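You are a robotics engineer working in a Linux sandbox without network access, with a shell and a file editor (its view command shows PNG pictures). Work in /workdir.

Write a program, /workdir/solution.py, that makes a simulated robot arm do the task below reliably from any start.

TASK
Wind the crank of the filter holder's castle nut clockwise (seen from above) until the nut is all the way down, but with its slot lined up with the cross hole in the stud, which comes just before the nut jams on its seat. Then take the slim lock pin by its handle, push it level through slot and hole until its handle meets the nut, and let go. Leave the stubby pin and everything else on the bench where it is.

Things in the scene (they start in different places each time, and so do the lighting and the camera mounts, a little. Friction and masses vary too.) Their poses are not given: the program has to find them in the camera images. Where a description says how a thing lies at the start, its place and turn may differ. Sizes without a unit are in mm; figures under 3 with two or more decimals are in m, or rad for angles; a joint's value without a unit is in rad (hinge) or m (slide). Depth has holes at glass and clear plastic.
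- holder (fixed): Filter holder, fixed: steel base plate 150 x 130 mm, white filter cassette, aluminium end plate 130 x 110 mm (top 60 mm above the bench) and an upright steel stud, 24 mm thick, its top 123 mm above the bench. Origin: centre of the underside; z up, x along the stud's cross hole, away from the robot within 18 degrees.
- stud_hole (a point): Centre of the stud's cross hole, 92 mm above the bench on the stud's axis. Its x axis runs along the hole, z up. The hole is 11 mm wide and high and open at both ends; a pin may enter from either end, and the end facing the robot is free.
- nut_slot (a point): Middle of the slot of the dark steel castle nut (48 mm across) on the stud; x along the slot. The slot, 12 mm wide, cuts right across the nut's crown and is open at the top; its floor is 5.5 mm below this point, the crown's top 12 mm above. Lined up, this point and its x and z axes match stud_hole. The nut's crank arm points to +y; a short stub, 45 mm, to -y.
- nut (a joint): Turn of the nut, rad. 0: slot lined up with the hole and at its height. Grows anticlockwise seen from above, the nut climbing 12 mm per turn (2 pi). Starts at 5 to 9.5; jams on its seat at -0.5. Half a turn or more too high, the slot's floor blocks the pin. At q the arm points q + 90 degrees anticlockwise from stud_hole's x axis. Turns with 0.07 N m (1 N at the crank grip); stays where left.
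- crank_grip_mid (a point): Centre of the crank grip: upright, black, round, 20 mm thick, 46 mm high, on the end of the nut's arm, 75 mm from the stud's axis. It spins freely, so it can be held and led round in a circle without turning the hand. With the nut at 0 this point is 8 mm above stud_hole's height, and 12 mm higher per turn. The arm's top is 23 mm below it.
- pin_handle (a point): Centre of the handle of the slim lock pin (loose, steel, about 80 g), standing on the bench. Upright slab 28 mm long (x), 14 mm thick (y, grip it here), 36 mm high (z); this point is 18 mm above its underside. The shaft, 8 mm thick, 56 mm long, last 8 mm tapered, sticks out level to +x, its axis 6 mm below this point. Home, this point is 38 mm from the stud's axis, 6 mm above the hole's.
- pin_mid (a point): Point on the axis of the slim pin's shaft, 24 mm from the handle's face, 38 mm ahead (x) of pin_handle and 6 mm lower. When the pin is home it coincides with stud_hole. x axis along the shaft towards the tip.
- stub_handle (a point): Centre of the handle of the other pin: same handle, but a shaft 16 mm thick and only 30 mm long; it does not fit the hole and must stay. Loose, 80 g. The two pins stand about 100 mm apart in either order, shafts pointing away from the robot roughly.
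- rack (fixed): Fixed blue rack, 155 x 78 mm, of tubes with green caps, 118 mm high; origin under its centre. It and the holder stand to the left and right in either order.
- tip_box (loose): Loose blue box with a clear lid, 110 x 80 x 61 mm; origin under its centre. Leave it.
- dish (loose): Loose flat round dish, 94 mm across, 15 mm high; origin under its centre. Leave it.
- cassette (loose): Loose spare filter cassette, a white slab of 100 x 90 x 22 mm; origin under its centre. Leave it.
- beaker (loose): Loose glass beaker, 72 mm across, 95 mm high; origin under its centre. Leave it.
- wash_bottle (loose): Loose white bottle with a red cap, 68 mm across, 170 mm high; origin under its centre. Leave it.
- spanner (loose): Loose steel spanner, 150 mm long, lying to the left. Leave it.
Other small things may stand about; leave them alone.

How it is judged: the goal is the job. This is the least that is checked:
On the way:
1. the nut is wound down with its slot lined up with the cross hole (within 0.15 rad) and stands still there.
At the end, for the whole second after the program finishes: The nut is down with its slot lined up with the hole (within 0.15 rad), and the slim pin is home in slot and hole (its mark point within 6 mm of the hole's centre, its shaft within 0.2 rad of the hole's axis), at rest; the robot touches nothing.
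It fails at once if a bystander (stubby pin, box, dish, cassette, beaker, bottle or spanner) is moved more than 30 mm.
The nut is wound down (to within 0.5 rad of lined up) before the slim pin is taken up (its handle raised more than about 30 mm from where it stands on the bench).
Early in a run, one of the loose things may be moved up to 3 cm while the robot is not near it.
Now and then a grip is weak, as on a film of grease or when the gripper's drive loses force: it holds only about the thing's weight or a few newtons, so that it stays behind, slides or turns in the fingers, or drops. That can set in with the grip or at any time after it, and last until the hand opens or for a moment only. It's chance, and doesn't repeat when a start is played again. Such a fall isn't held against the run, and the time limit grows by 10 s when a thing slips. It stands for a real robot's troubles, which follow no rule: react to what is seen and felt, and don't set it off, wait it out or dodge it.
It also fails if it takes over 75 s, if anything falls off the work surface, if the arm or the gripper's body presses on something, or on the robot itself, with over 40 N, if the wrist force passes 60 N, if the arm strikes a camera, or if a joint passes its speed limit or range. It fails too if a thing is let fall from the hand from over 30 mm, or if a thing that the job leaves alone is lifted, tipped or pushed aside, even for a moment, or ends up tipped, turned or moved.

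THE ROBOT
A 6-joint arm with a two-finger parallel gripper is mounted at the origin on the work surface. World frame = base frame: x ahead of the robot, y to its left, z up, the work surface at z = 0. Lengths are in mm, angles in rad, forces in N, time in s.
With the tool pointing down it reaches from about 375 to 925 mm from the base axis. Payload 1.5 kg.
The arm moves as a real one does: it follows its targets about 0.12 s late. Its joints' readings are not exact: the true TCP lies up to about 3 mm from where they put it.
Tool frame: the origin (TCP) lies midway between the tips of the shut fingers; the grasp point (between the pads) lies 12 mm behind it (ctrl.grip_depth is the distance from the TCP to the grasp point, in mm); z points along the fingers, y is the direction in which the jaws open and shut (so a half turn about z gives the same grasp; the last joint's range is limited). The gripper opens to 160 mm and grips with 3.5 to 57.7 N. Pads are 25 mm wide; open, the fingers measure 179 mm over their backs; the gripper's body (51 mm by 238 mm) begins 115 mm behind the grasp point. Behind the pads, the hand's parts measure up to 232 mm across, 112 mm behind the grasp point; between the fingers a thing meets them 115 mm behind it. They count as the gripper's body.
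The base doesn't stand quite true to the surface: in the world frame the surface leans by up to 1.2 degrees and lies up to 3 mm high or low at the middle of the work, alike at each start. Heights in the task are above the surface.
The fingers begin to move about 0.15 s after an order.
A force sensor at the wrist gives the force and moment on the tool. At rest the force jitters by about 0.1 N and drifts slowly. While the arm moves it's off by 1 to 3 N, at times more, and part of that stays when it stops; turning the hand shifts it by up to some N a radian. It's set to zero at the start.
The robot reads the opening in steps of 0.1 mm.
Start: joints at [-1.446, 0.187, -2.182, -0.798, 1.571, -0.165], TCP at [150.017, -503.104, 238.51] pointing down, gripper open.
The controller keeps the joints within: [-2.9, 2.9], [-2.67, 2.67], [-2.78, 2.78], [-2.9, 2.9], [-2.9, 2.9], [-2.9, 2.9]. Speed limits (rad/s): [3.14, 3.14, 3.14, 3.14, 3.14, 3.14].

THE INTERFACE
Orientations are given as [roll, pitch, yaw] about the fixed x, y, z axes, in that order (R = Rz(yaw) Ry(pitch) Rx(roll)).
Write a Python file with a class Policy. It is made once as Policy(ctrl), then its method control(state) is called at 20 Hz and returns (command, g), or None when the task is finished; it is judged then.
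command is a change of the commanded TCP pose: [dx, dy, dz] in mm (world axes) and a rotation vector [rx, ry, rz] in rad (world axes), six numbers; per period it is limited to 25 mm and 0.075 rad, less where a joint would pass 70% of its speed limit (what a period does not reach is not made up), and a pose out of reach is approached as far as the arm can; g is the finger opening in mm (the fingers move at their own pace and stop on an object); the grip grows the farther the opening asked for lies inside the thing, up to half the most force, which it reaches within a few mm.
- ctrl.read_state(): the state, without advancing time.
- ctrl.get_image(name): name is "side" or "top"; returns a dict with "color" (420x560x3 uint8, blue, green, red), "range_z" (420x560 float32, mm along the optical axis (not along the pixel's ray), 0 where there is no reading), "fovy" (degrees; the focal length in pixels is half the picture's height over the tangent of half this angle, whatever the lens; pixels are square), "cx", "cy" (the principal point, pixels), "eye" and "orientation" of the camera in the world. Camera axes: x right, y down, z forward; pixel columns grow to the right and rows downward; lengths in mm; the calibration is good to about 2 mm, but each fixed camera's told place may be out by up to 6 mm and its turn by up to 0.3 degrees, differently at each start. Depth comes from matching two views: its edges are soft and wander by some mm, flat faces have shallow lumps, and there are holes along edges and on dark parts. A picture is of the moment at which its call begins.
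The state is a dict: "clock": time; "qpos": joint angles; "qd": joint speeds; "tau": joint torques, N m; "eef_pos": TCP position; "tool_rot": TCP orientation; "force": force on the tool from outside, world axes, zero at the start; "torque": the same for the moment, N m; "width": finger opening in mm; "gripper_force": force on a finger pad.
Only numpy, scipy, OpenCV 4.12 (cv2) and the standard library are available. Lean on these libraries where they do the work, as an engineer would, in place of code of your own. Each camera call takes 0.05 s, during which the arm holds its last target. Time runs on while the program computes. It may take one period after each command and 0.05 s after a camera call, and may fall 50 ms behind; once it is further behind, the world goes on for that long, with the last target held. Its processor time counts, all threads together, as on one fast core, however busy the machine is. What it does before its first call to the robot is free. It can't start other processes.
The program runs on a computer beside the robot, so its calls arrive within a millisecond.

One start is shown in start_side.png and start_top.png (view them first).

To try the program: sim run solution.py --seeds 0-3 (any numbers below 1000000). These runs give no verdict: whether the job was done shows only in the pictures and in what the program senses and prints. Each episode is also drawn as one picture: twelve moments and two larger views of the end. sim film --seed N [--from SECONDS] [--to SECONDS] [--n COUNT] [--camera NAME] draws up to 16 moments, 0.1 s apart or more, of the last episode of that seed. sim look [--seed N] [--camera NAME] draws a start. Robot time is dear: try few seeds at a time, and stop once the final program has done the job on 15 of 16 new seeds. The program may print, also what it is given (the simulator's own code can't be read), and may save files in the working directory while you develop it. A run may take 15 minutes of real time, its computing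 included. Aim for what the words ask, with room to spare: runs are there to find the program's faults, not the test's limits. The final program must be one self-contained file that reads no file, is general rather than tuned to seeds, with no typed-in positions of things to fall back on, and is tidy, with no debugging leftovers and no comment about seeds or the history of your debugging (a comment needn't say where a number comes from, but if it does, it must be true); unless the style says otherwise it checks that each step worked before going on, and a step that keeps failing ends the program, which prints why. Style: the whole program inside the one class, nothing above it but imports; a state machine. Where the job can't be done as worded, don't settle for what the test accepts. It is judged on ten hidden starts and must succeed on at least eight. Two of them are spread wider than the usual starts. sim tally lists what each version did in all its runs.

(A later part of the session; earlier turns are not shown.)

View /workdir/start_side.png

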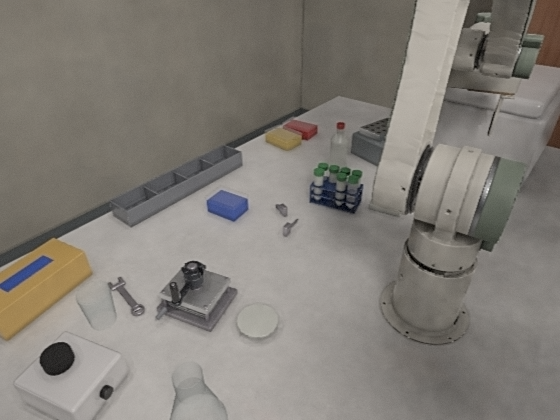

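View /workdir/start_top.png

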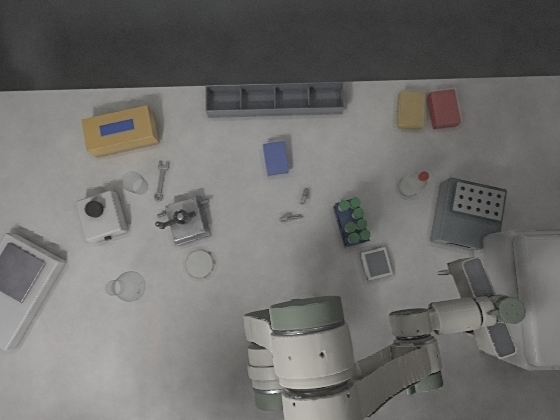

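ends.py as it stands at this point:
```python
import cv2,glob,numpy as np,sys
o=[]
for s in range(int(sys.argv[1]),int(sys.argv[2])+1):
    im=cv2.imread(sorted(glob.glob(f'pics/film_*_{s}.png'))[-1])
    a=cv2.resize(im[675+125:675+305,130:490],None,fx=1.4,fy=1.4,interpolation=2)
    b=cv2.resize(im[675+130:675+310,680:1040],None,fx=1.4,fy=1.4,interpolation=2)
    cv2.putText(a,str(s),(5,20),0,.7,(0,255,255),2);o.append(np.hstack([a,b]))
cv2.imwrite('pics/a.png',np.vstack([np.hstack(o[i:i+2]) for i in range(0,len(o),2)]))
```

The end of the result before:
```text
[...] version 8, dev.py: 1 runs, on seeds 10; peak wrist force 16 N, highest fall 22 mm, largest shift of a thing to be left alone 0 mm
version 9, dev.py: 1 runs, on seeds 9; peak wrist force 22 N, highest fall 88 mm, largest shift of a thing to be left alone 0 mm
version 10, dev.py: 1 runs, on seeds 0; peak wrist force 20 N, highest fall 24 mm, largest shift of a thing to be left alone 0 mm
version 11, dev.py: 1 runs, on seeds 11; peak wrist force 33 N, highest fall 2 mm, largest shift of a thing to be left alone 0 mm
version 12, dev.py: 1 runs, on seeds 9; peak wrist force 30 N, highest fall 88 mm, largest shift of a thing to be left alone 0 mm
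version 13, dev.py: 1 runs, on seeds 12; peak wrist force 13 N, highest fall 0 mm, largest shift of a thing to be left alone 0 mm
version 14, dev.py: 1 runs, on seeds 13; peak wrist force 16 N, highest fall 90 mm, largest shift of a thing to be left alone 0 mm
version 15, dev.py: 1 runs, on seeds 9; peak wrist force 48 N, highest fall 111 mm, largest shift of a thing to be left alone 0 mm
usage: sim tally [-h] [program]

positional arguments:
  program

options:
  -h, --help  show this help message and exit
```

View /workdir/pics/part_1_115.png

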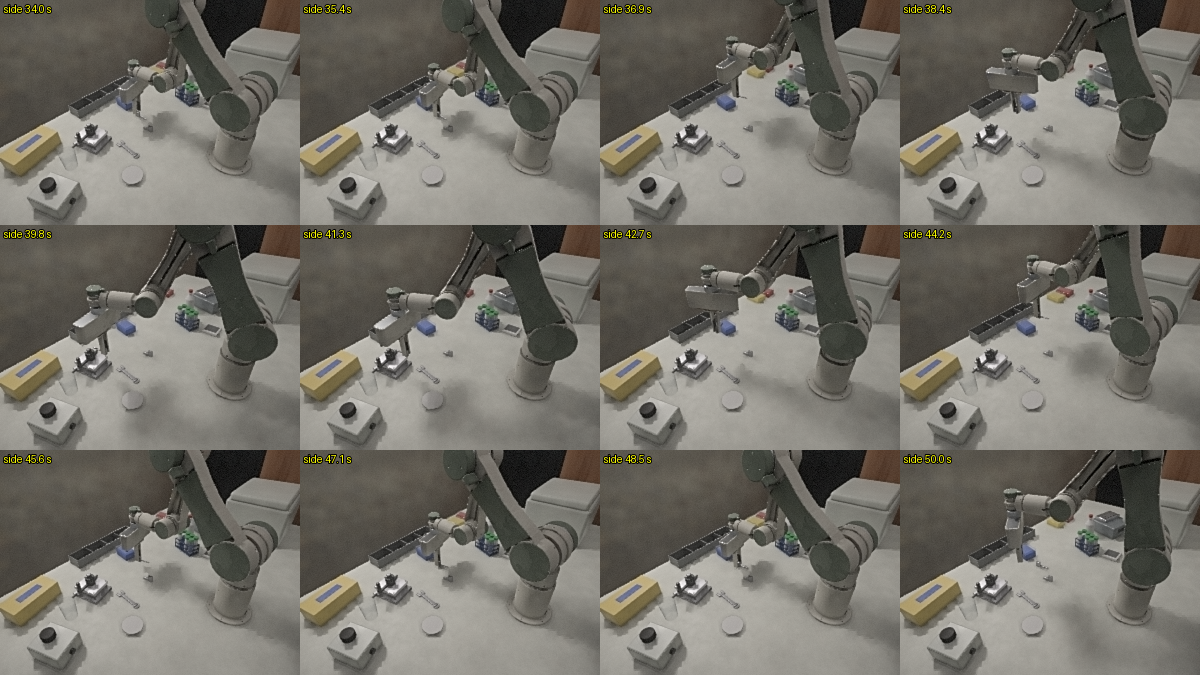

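```bash
cd /workdir; python3 - <<'E'
import cv2,glob,numpy as np
o=[]
for s in range(100,116):
    im=cv2.imread(f'pics/part_{s-98}_{s}.png').astype(np.float32)
    a,b=im[:,:600],im[:,600:]
    d=cv2.GaussianBlur((a-b).mean(2),(0,0),.8)
    v=np.dstack([a.mean(2)*.7]*3);v[...,2]+=np.clip(d*14,0,255);v[...,0]+=np.clip(-d*14,0,255)
    v=cv2.resize(np.clip(v,0,255).astype('u1')[110:330,90:490],None,fx=1.25,fy=1.25);cv2.putText(v,str(s),(5,20),0,.7,(0,255,255),2);o.append(v)
cv2.imwrite('pics/a.png',np.vstack([np.hstack(o[i:i+4]) for i in range(0,16,4)]))
E
```

View /workdir/pics/a.png

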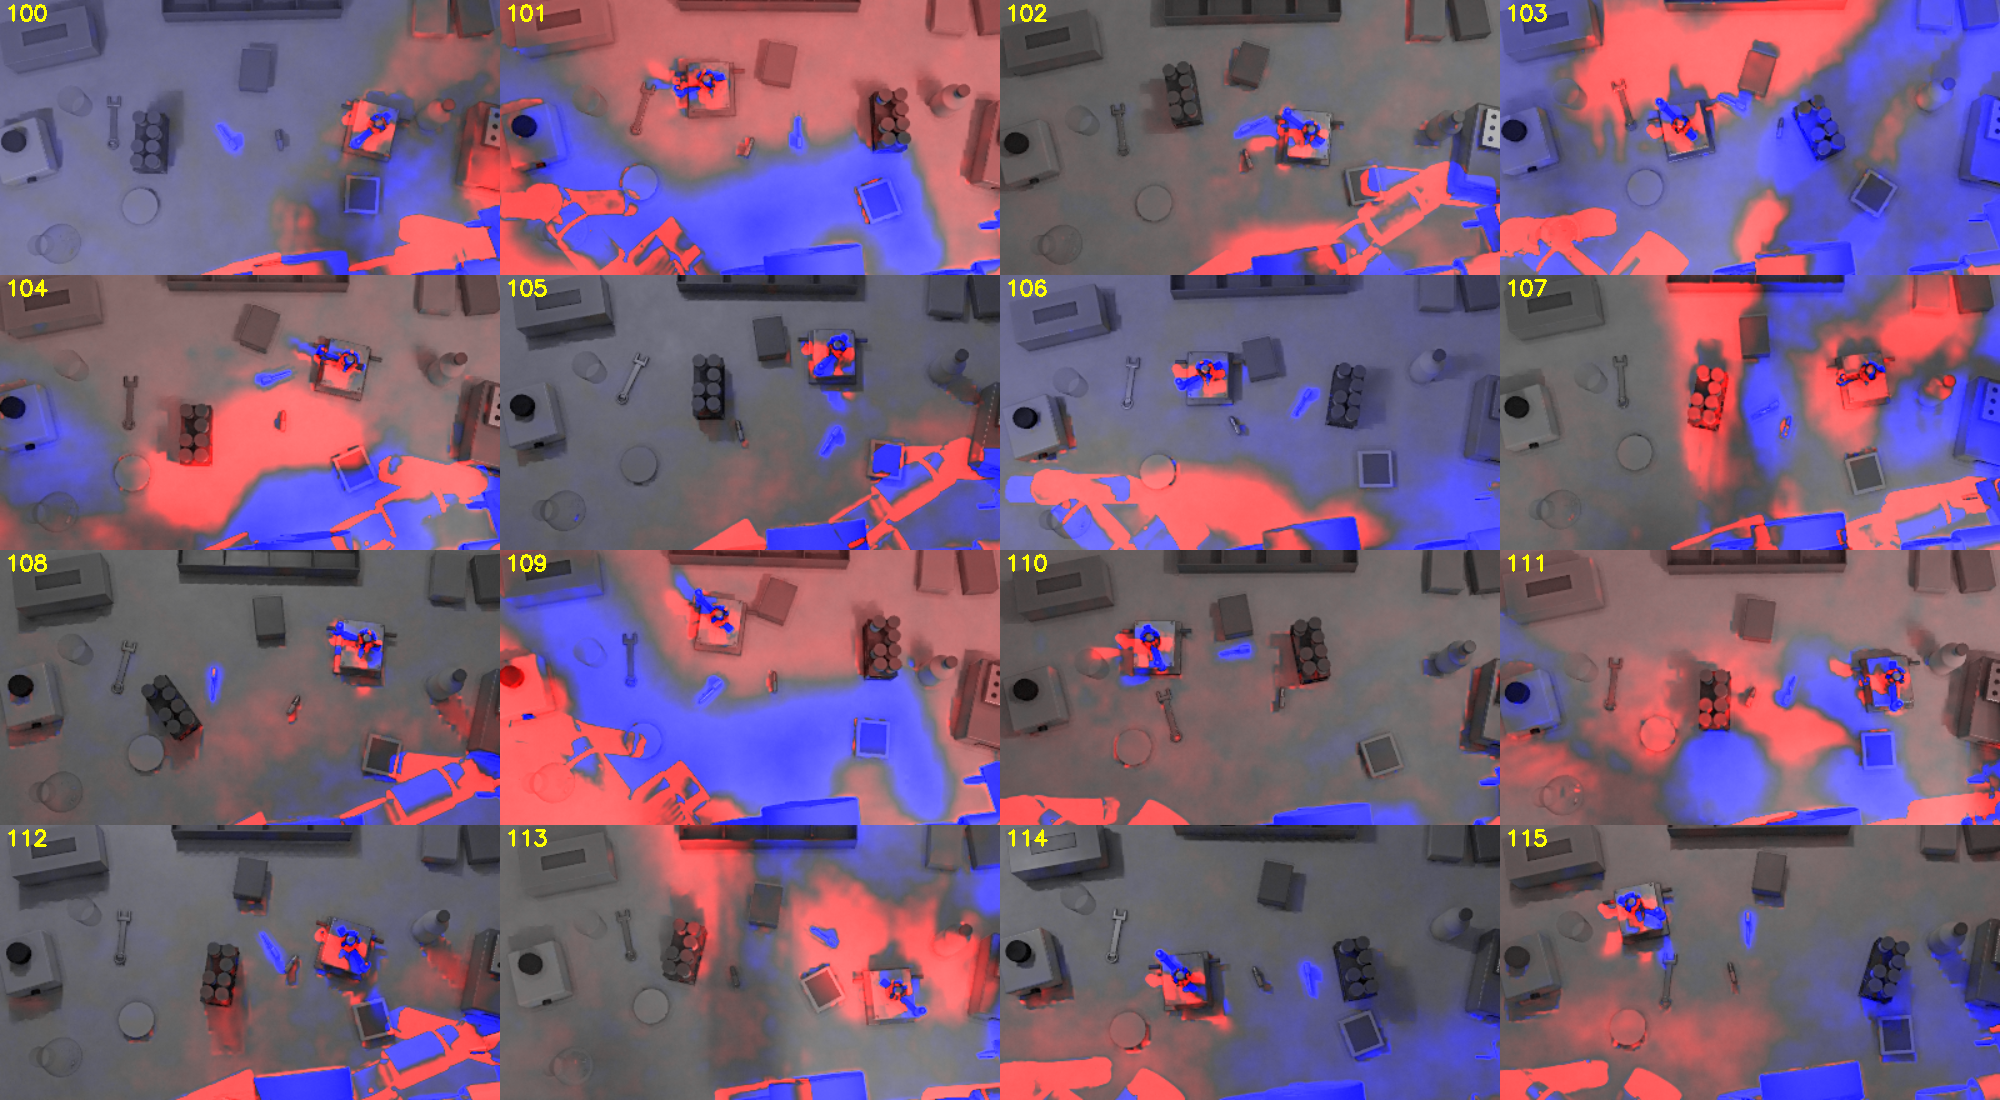

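```bash
cd /workdir; python3 - <<'E'
import cv2,numpy as np
o=[]
for s,(x,y) in ((112,(315,220)),(110,(180,195)),(103,(280,190)),(102,(290,225))):
    im=cv2.imread(f'pics/part_{s-98}_{s}.png')
    o.append(np.vstack([cv2.resize(im[y-35:y+35,x-35+k:x+35+k],None,fx=7,fy=7,interpolation=2) for k in(0,600)]))
cv2.imwrite('pics/a.png',np.hstack(o))
E
sim tally solution.py | tail -5; sim film --seed 112 --from 27 --to 34 --n 4;
```

View /workdir/pics/a.png

```text
version 14, dev.py: 1 runs, on seeds 13; peak wrist force 16 N, highest fall 90 mm, largest shift of a thing to be left alone 0 mm
version 15, dev.py: 1 runs, on seeds 9; peak wrist force 48 N, highest fall 111 mm, largest shift of a thing to be left alone 0 mm
version 16, dev.py: 1 runs, on seeds 14; peak wrist force 18 N, highest fall 71 mm, largest shift of a thing to be left alone 0 mm
version 17, dev.py: 1 runs, on seeds 9; peak wrist force 18 N, highest fall 110 mm, largest shift of a thing to be left alone 0 mm
version 18, solution.py as it stands: 16 runs, on seeds 100-115; peak wrist force 28 N, highest fall 0 mm, largest shift of a thing to be left alone 7 mm
picture: /workdir/pics/part_18_112.png
```

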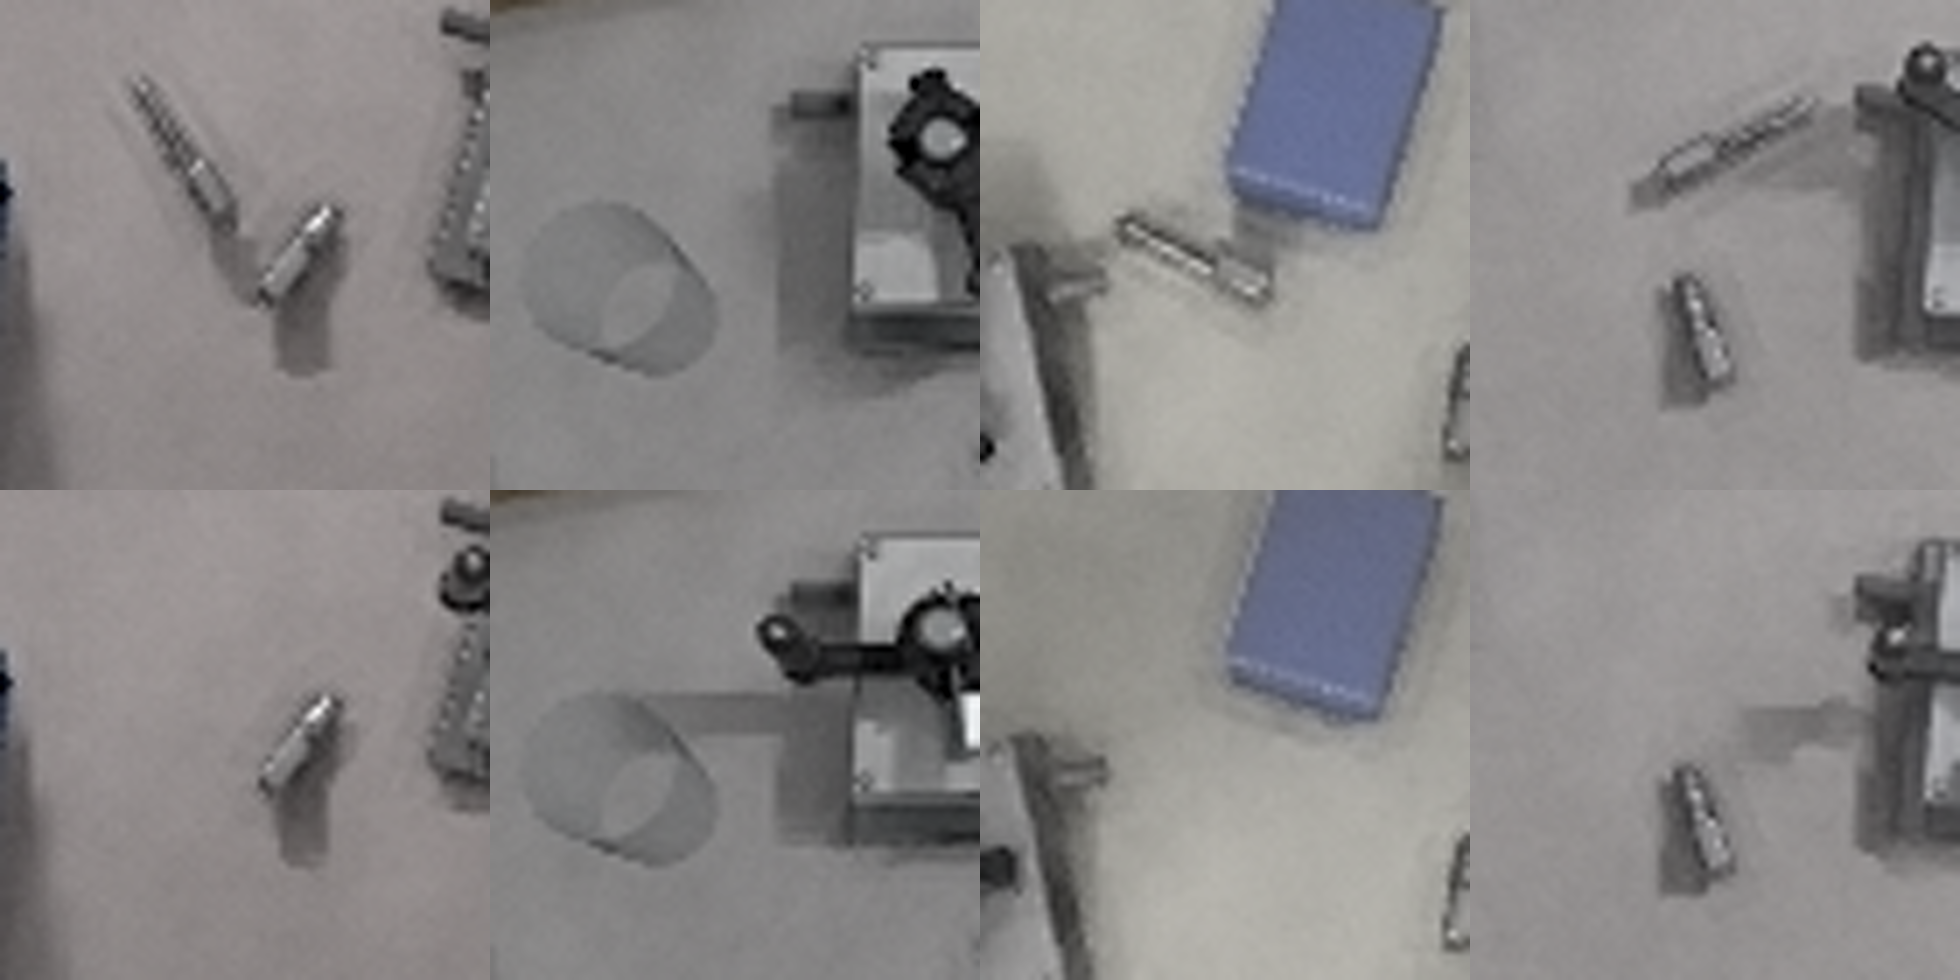

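```bash
cd /workdir; python3 - <<'E'
import cv2,glob,numpy as np
o=[]
for s in range(100,116):
    im=np.log(cv2.imread(f'pics/part_{s-98}_{s}.png').astype(np.float32).mean(2)+5)
    a,b=im[:,:600],im[:,600:]
    d=cv2.GaussianBlur(a-b,(0,0),.8)-cv2.GaussianBlur(a-b,(0,0),2.5)
    v=np.dstack([np.exp(a)*.7]*3);v[...,2]+=np.clip((d-.008)*4000,0,255);v[...,0]+=np.clip((-d-.008)*4000,0,255)
    v=np.clip(v,0,255).astype('u1')[70:380,20:560];cv2.putText(v,str(s),(5,20),0,.7,(0,255,255),2);o.append(cv2.resize(v,None,fx=1.8,fy=1.6))
for k in(0,1):cv2.imwrite('pics/%s.png'%'ab'[k],np.vstack([np.hstack(o[i:i+2]) for i in range(8*k,8*k+8,2)]))
E
```

View /workdir/pics/a.png

View /workdir/pics/b.png

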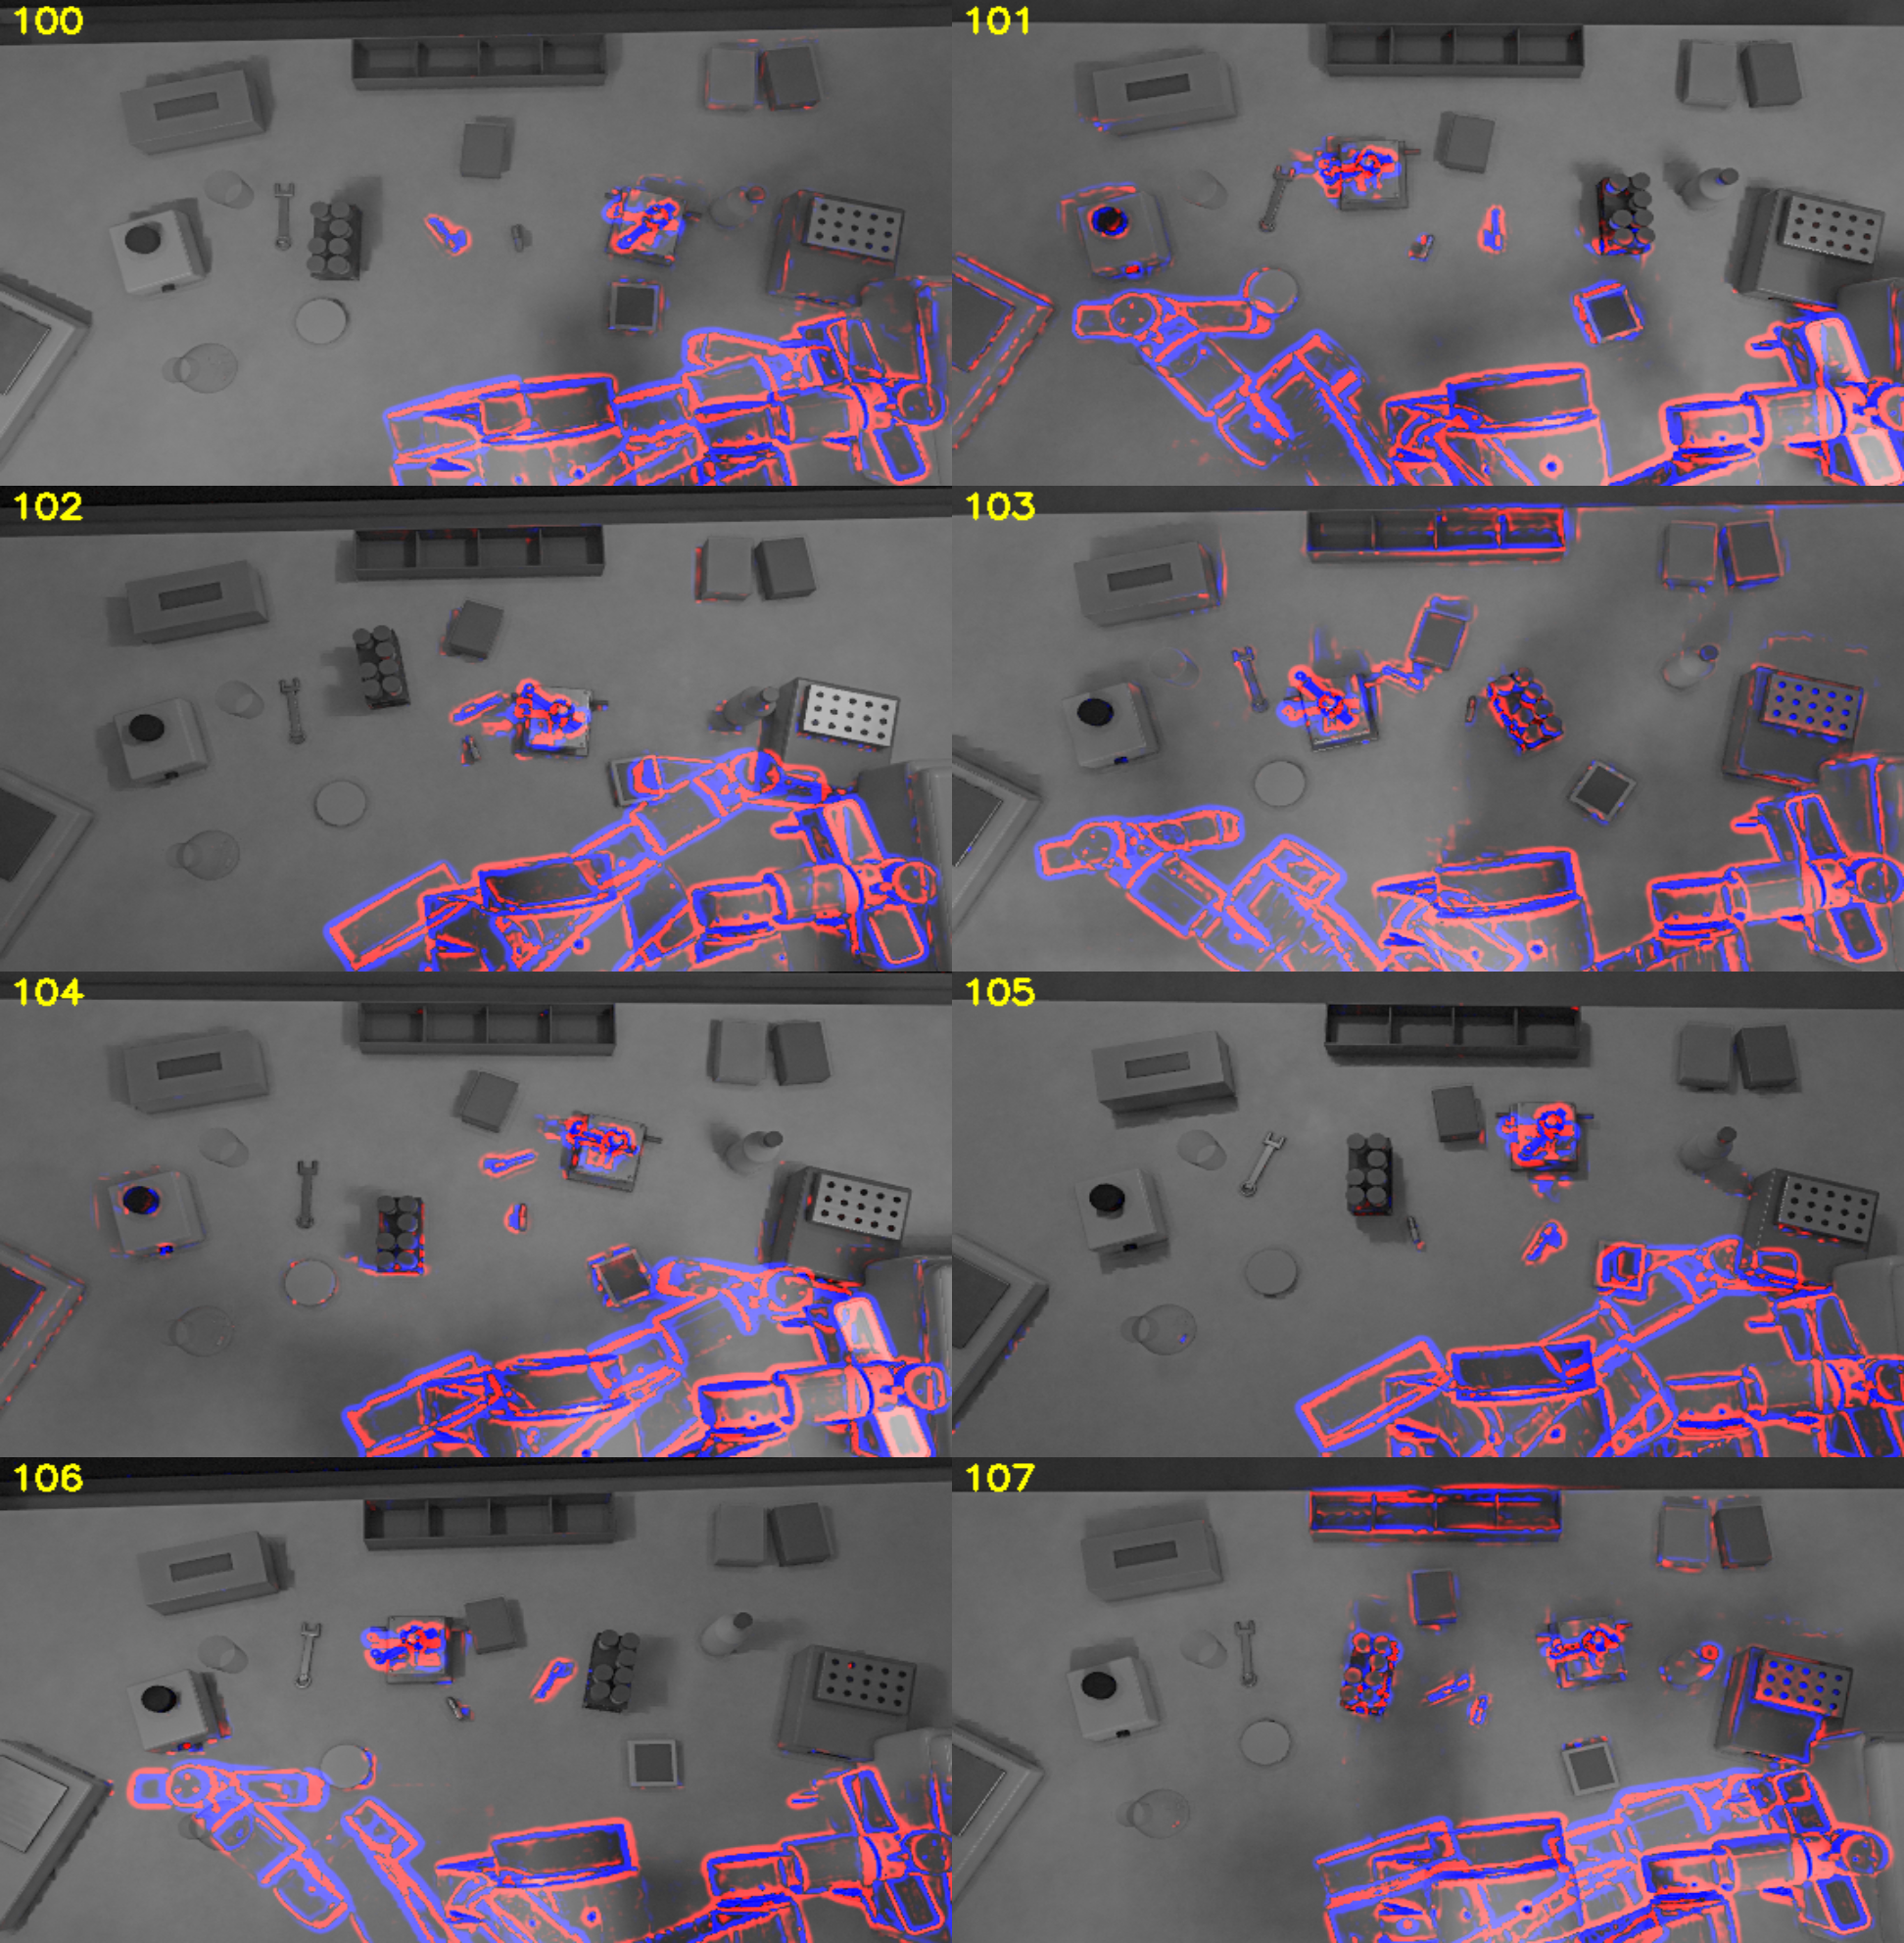

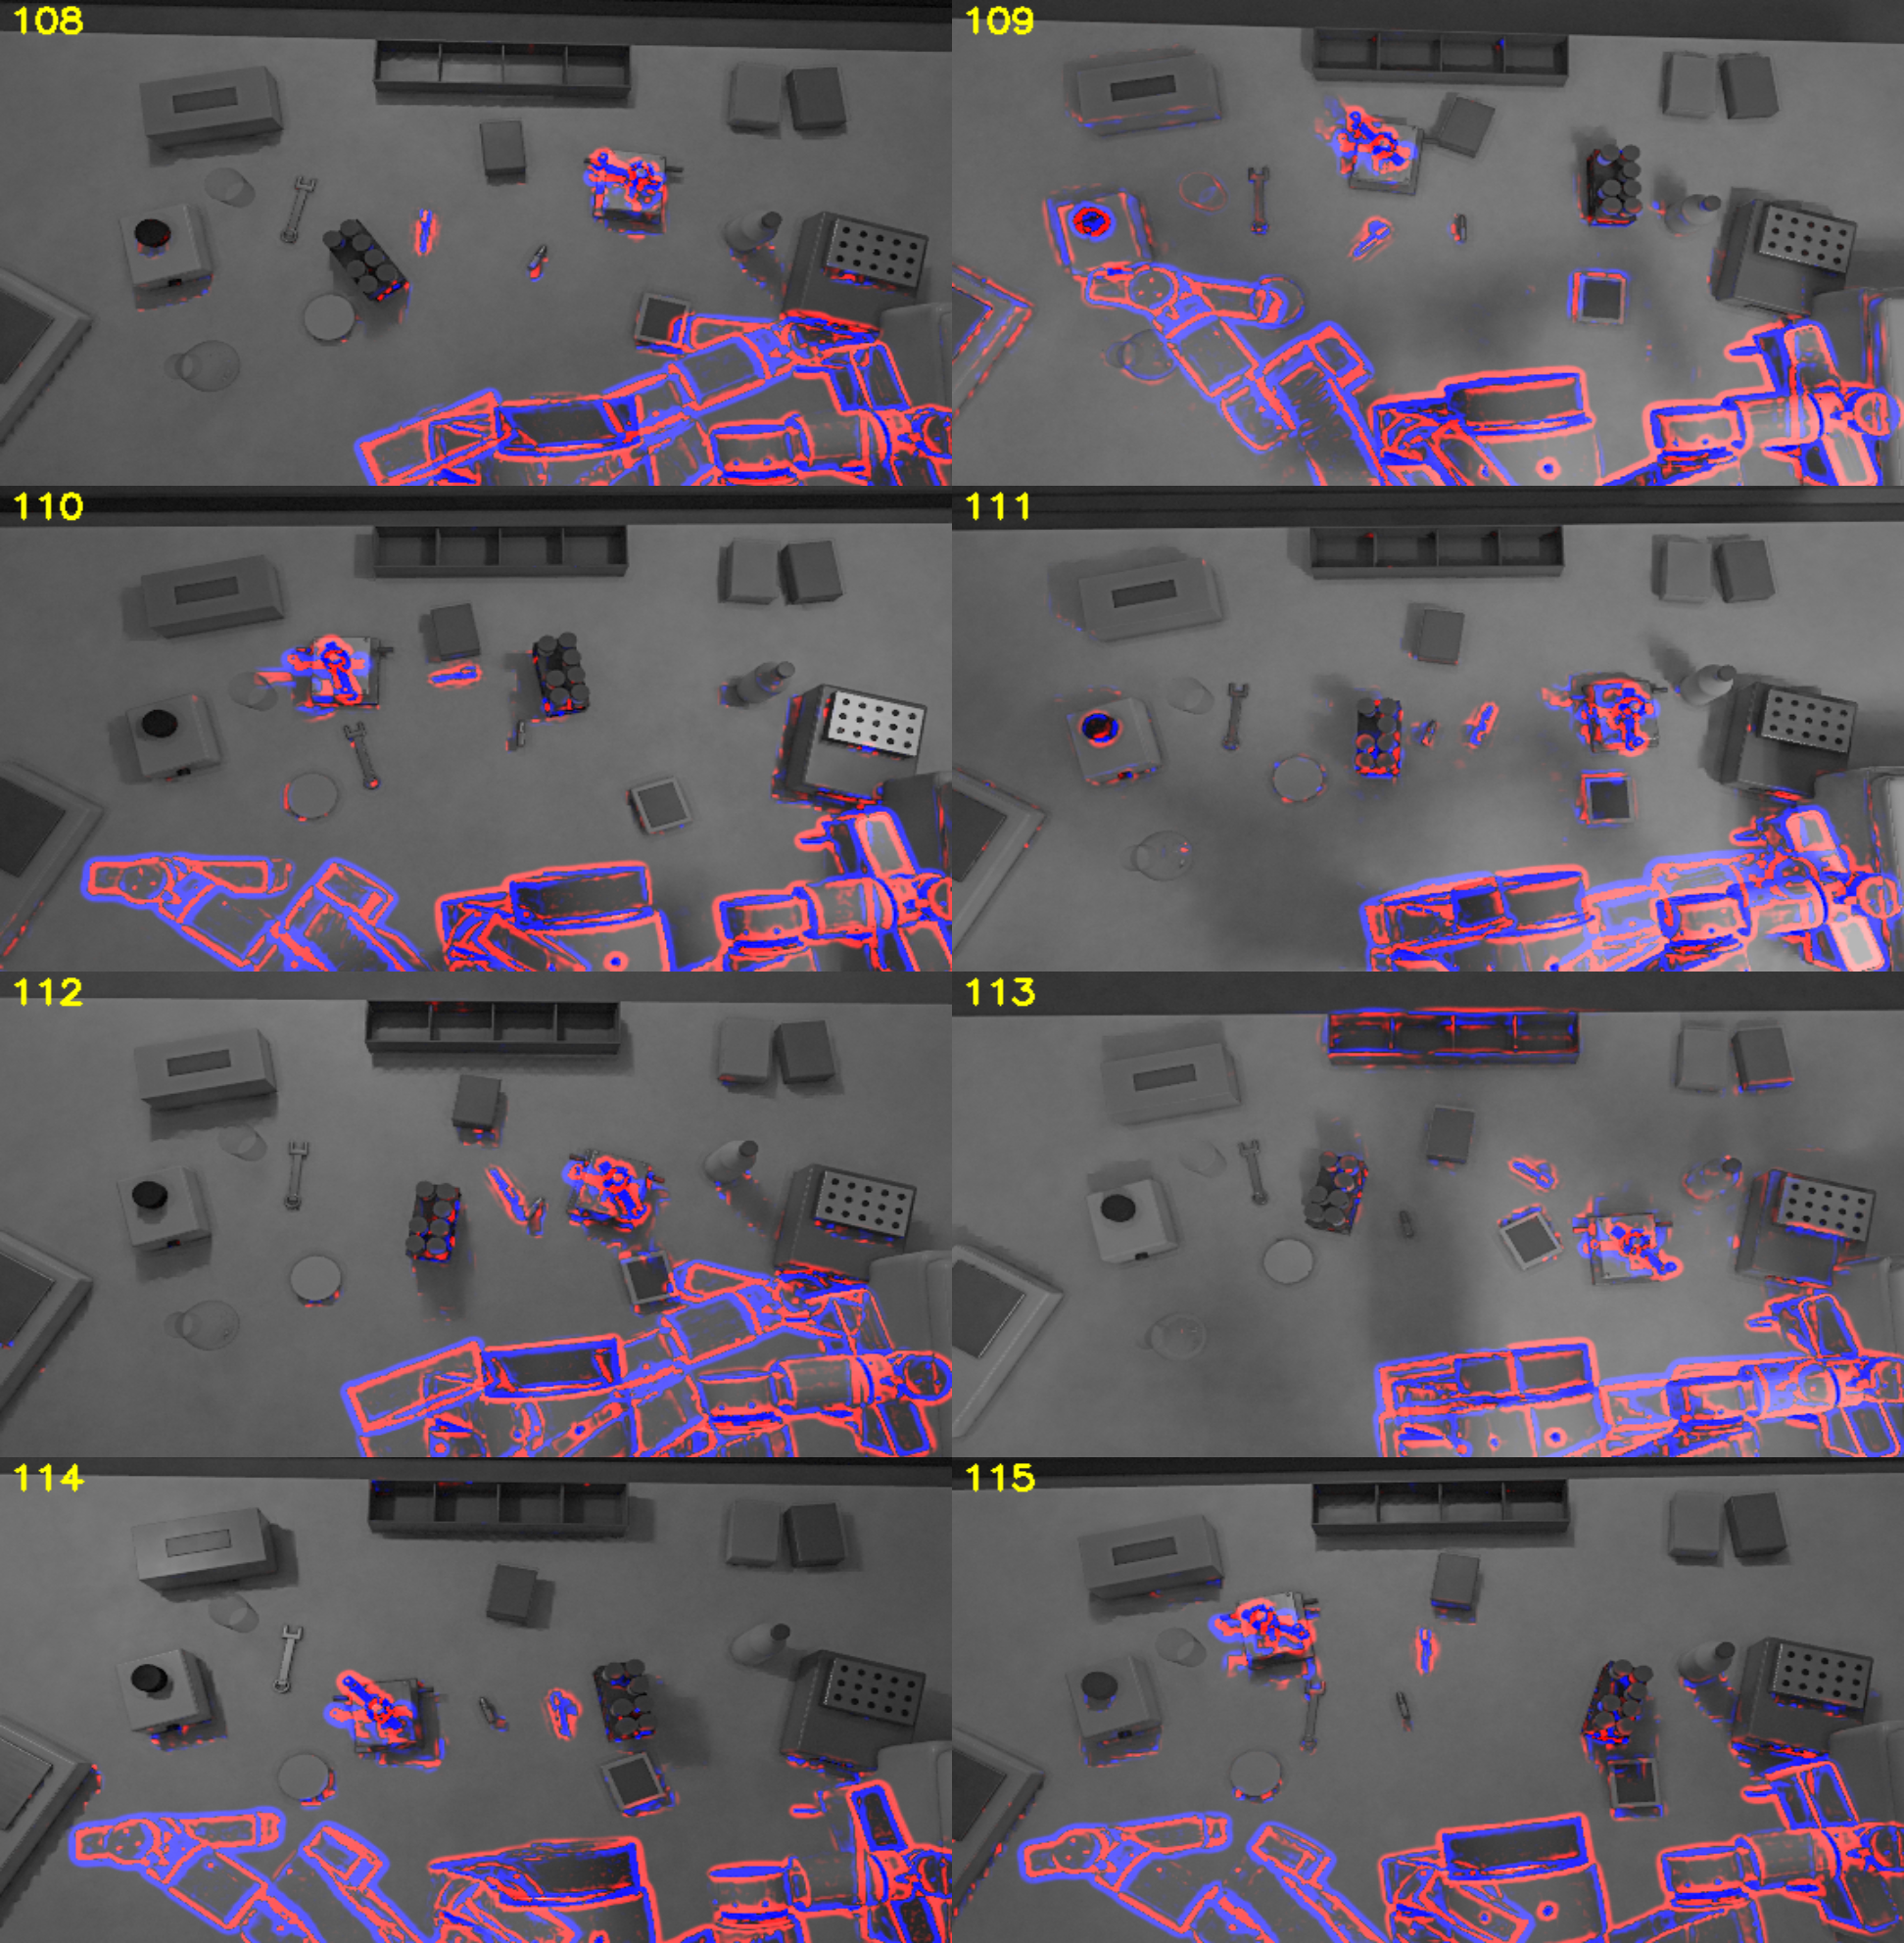

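```bash
cd /workdir; cat > fr.py <<'E'
import subprocess,cv2,numpy as np,sys
def frames(s,t0,dt,n,cam):
    out=[]
    for k in range(0,n,4):
        r=subprocess.run(f'sim film --seed {s} --from {t0+k*dt:.2f} --to {t0+(k+3)*dt:.2f} --n 4 --camera {cam}',shell=True,capture_output=True,text=True).stdout
        im=cv2.imread(r.split()[-1]);h,w=im.shape[:2]
        out+=[im[i*h//2:(i+1)*h//2,j*w//2:(j+1)*w//2] for i in(0,1) for j in(0,1)]
    return out
if __name__=='__main__':
    rows=[]
    for s,t0,(x,y) in((110,31,(235,230)),(112,27,(310,225)),(103,28,(240,235)),(113,27,(310,190))):
        F=frames(s,t0,.55,12,'side');print(F[0].shape)
        c=[cv2.resize(f[y-50:y+45,x-50:x+55],None,fx=3,fy=2.6,interpolation=2) for f in F]
        rows+=[np.hstack(c[:6]),np.hstack(c[6:])]
    cv2.imwrite('pics/a.png',np.vstack(rows))
E
time python3 fr.py
```

View /workdir/pics/a.png

```text
(450, 600, 3)
(450, 600, 3)
(450, 600, 3)
(450, 600, 3)

real	0m21.740s
user	0m1.350s
sys	0m0.214s
```

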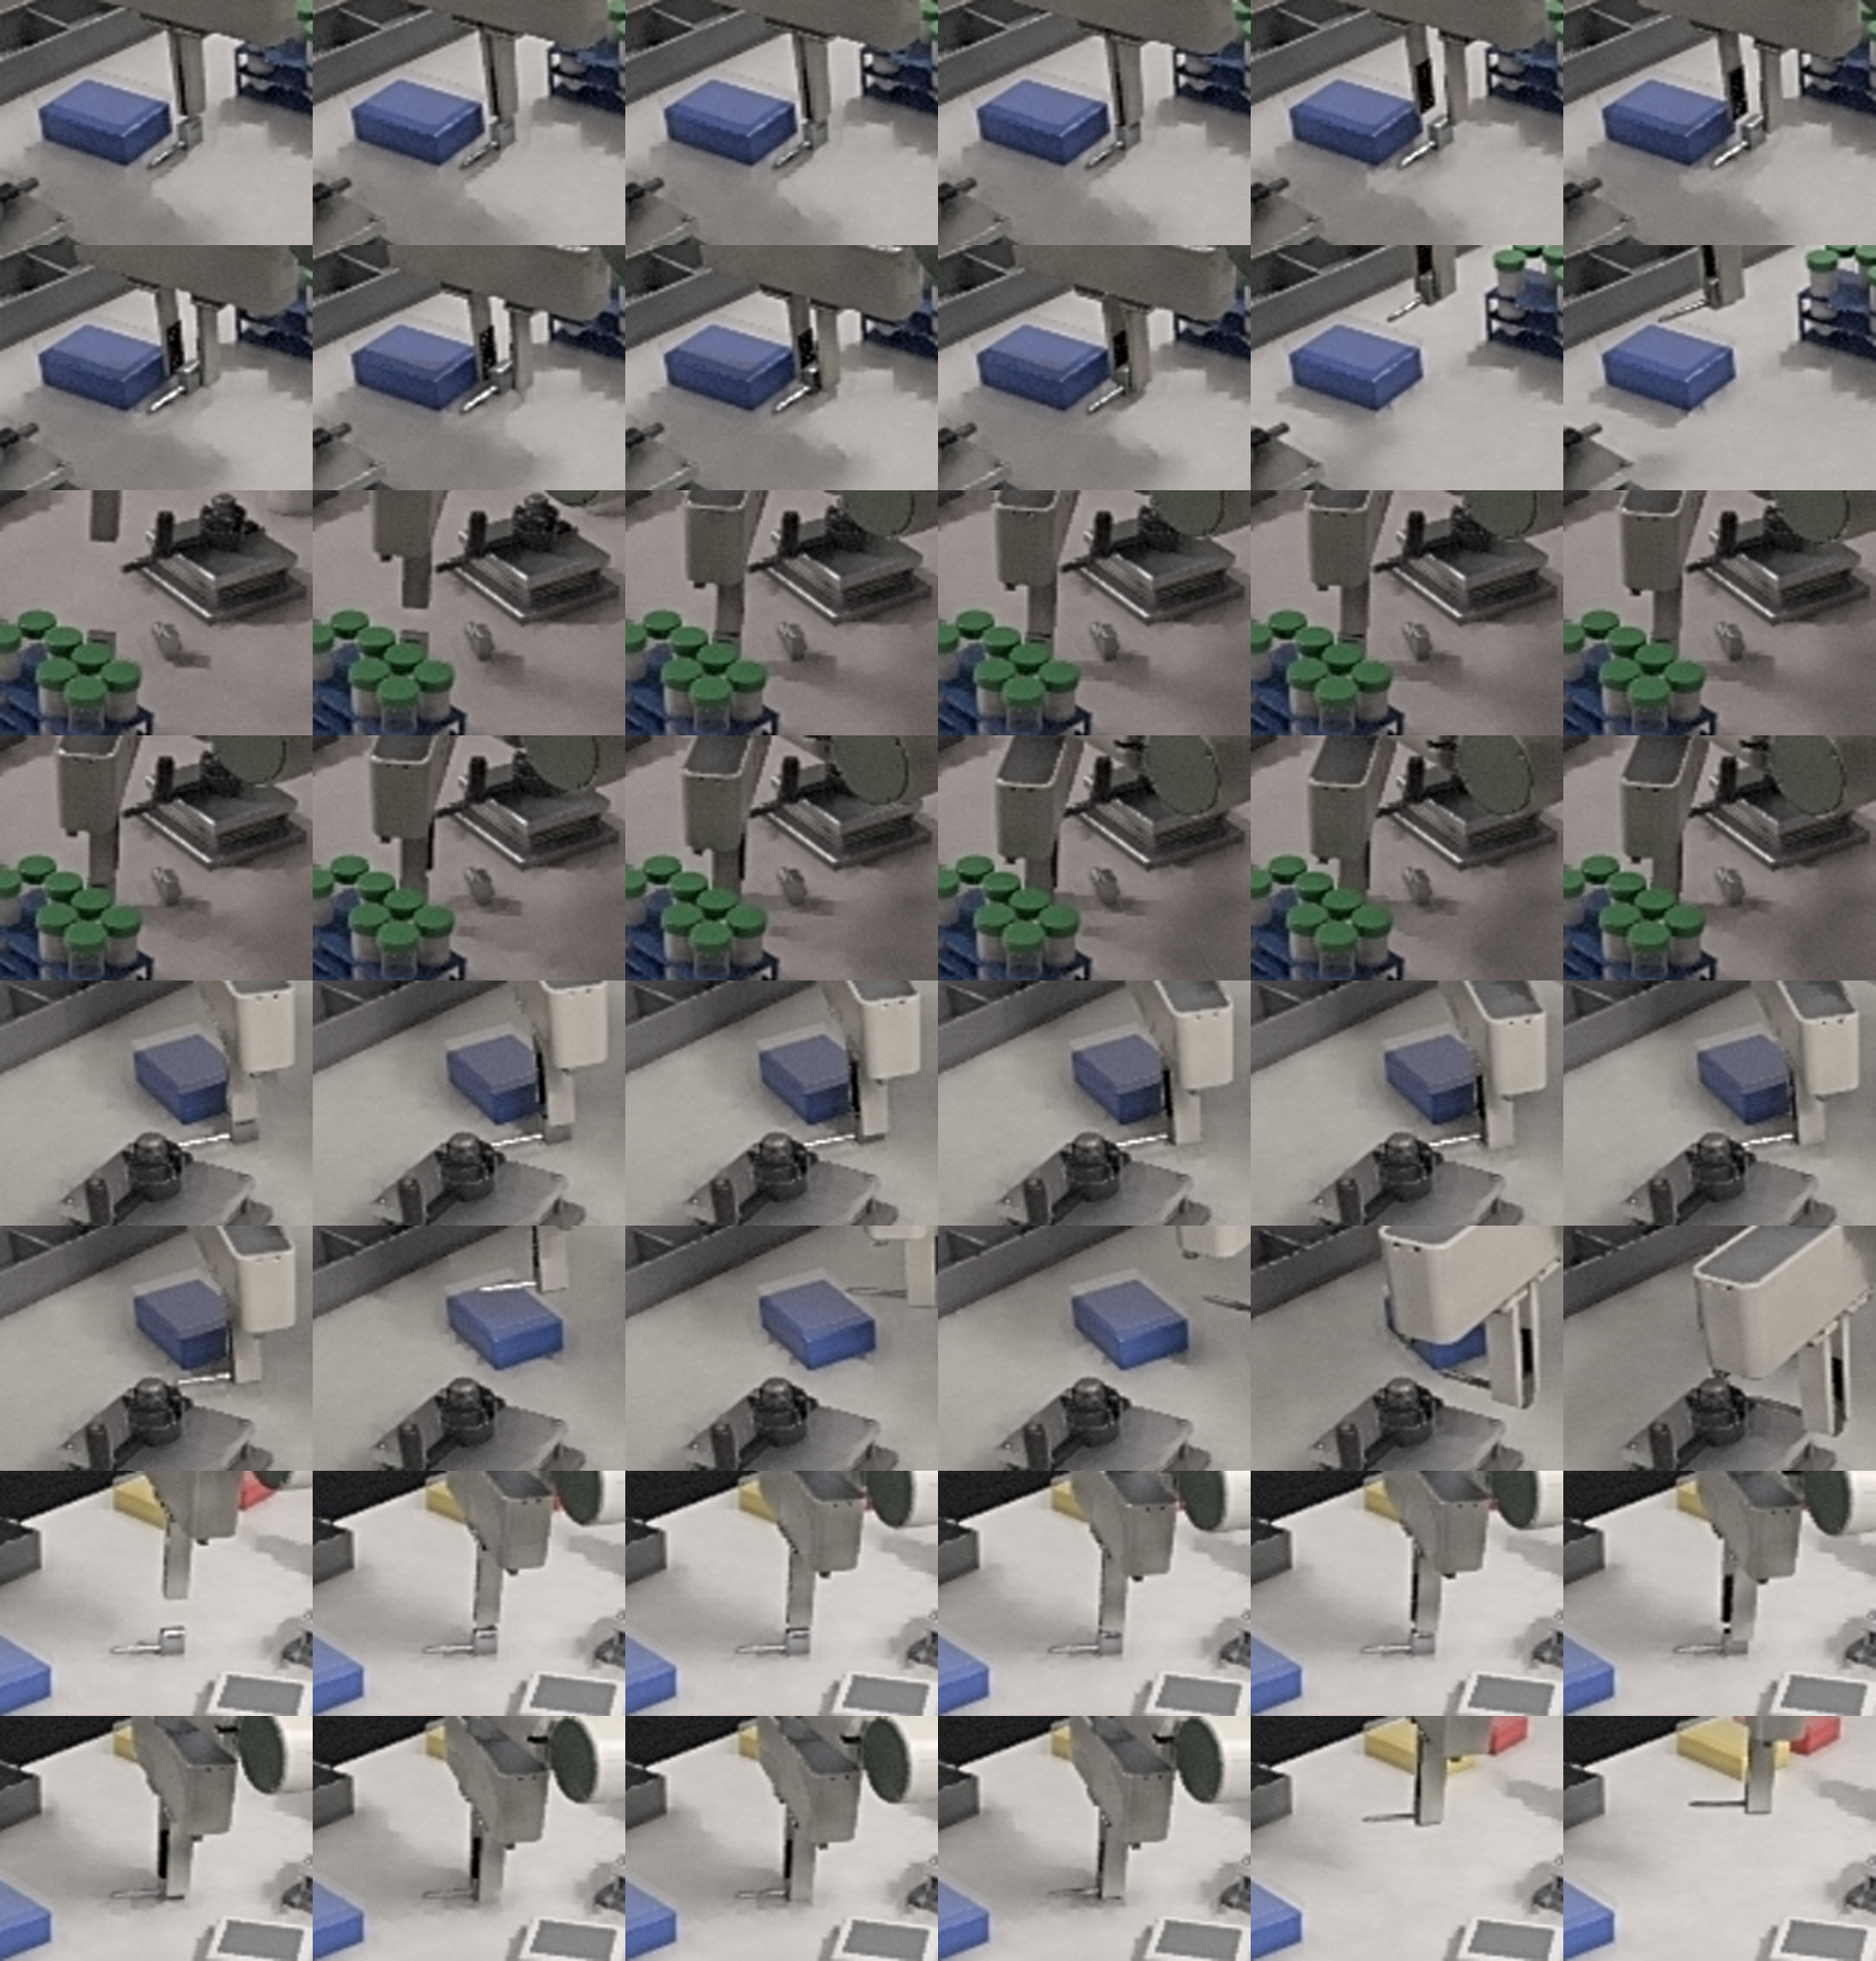

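```bash
cd /workdir; python3 - <<'E'
from fr import *
F=frames(112,0,1.5,16,'top')
c=[cv2.resize(f[180:260,275:355],None,fx=3,fy=3,interpolation=2) for f in F]
cv2.imwrite('pics/a.png',np.vstack([np.hstack(c[:8]),np.hstack(c[8:])]))
E
cat > idle.py <<'E'
class Policy:
    def __init__(self, ctrl): pass
    def control(self, s): return ([0]*6, 160) if s['clock'] < 4 else None
E
sim run idle.py --seeds 100-115 >/dev/null; sim tally | tail -2
```

View /workdir/pics/a.png

```text
version 18, solution.py as it stands: 16 runs, on seeds 100-115; peak wrist force 28 N, highest fall 0 mm, largest shift of a thing to be left alone 7 mm
version 19, idle.py: 16 runs, on seeds 100-115; peak wrist force 0 N, highest fall 0 mm, largest shift of a thing to be left alone 0 mm
```

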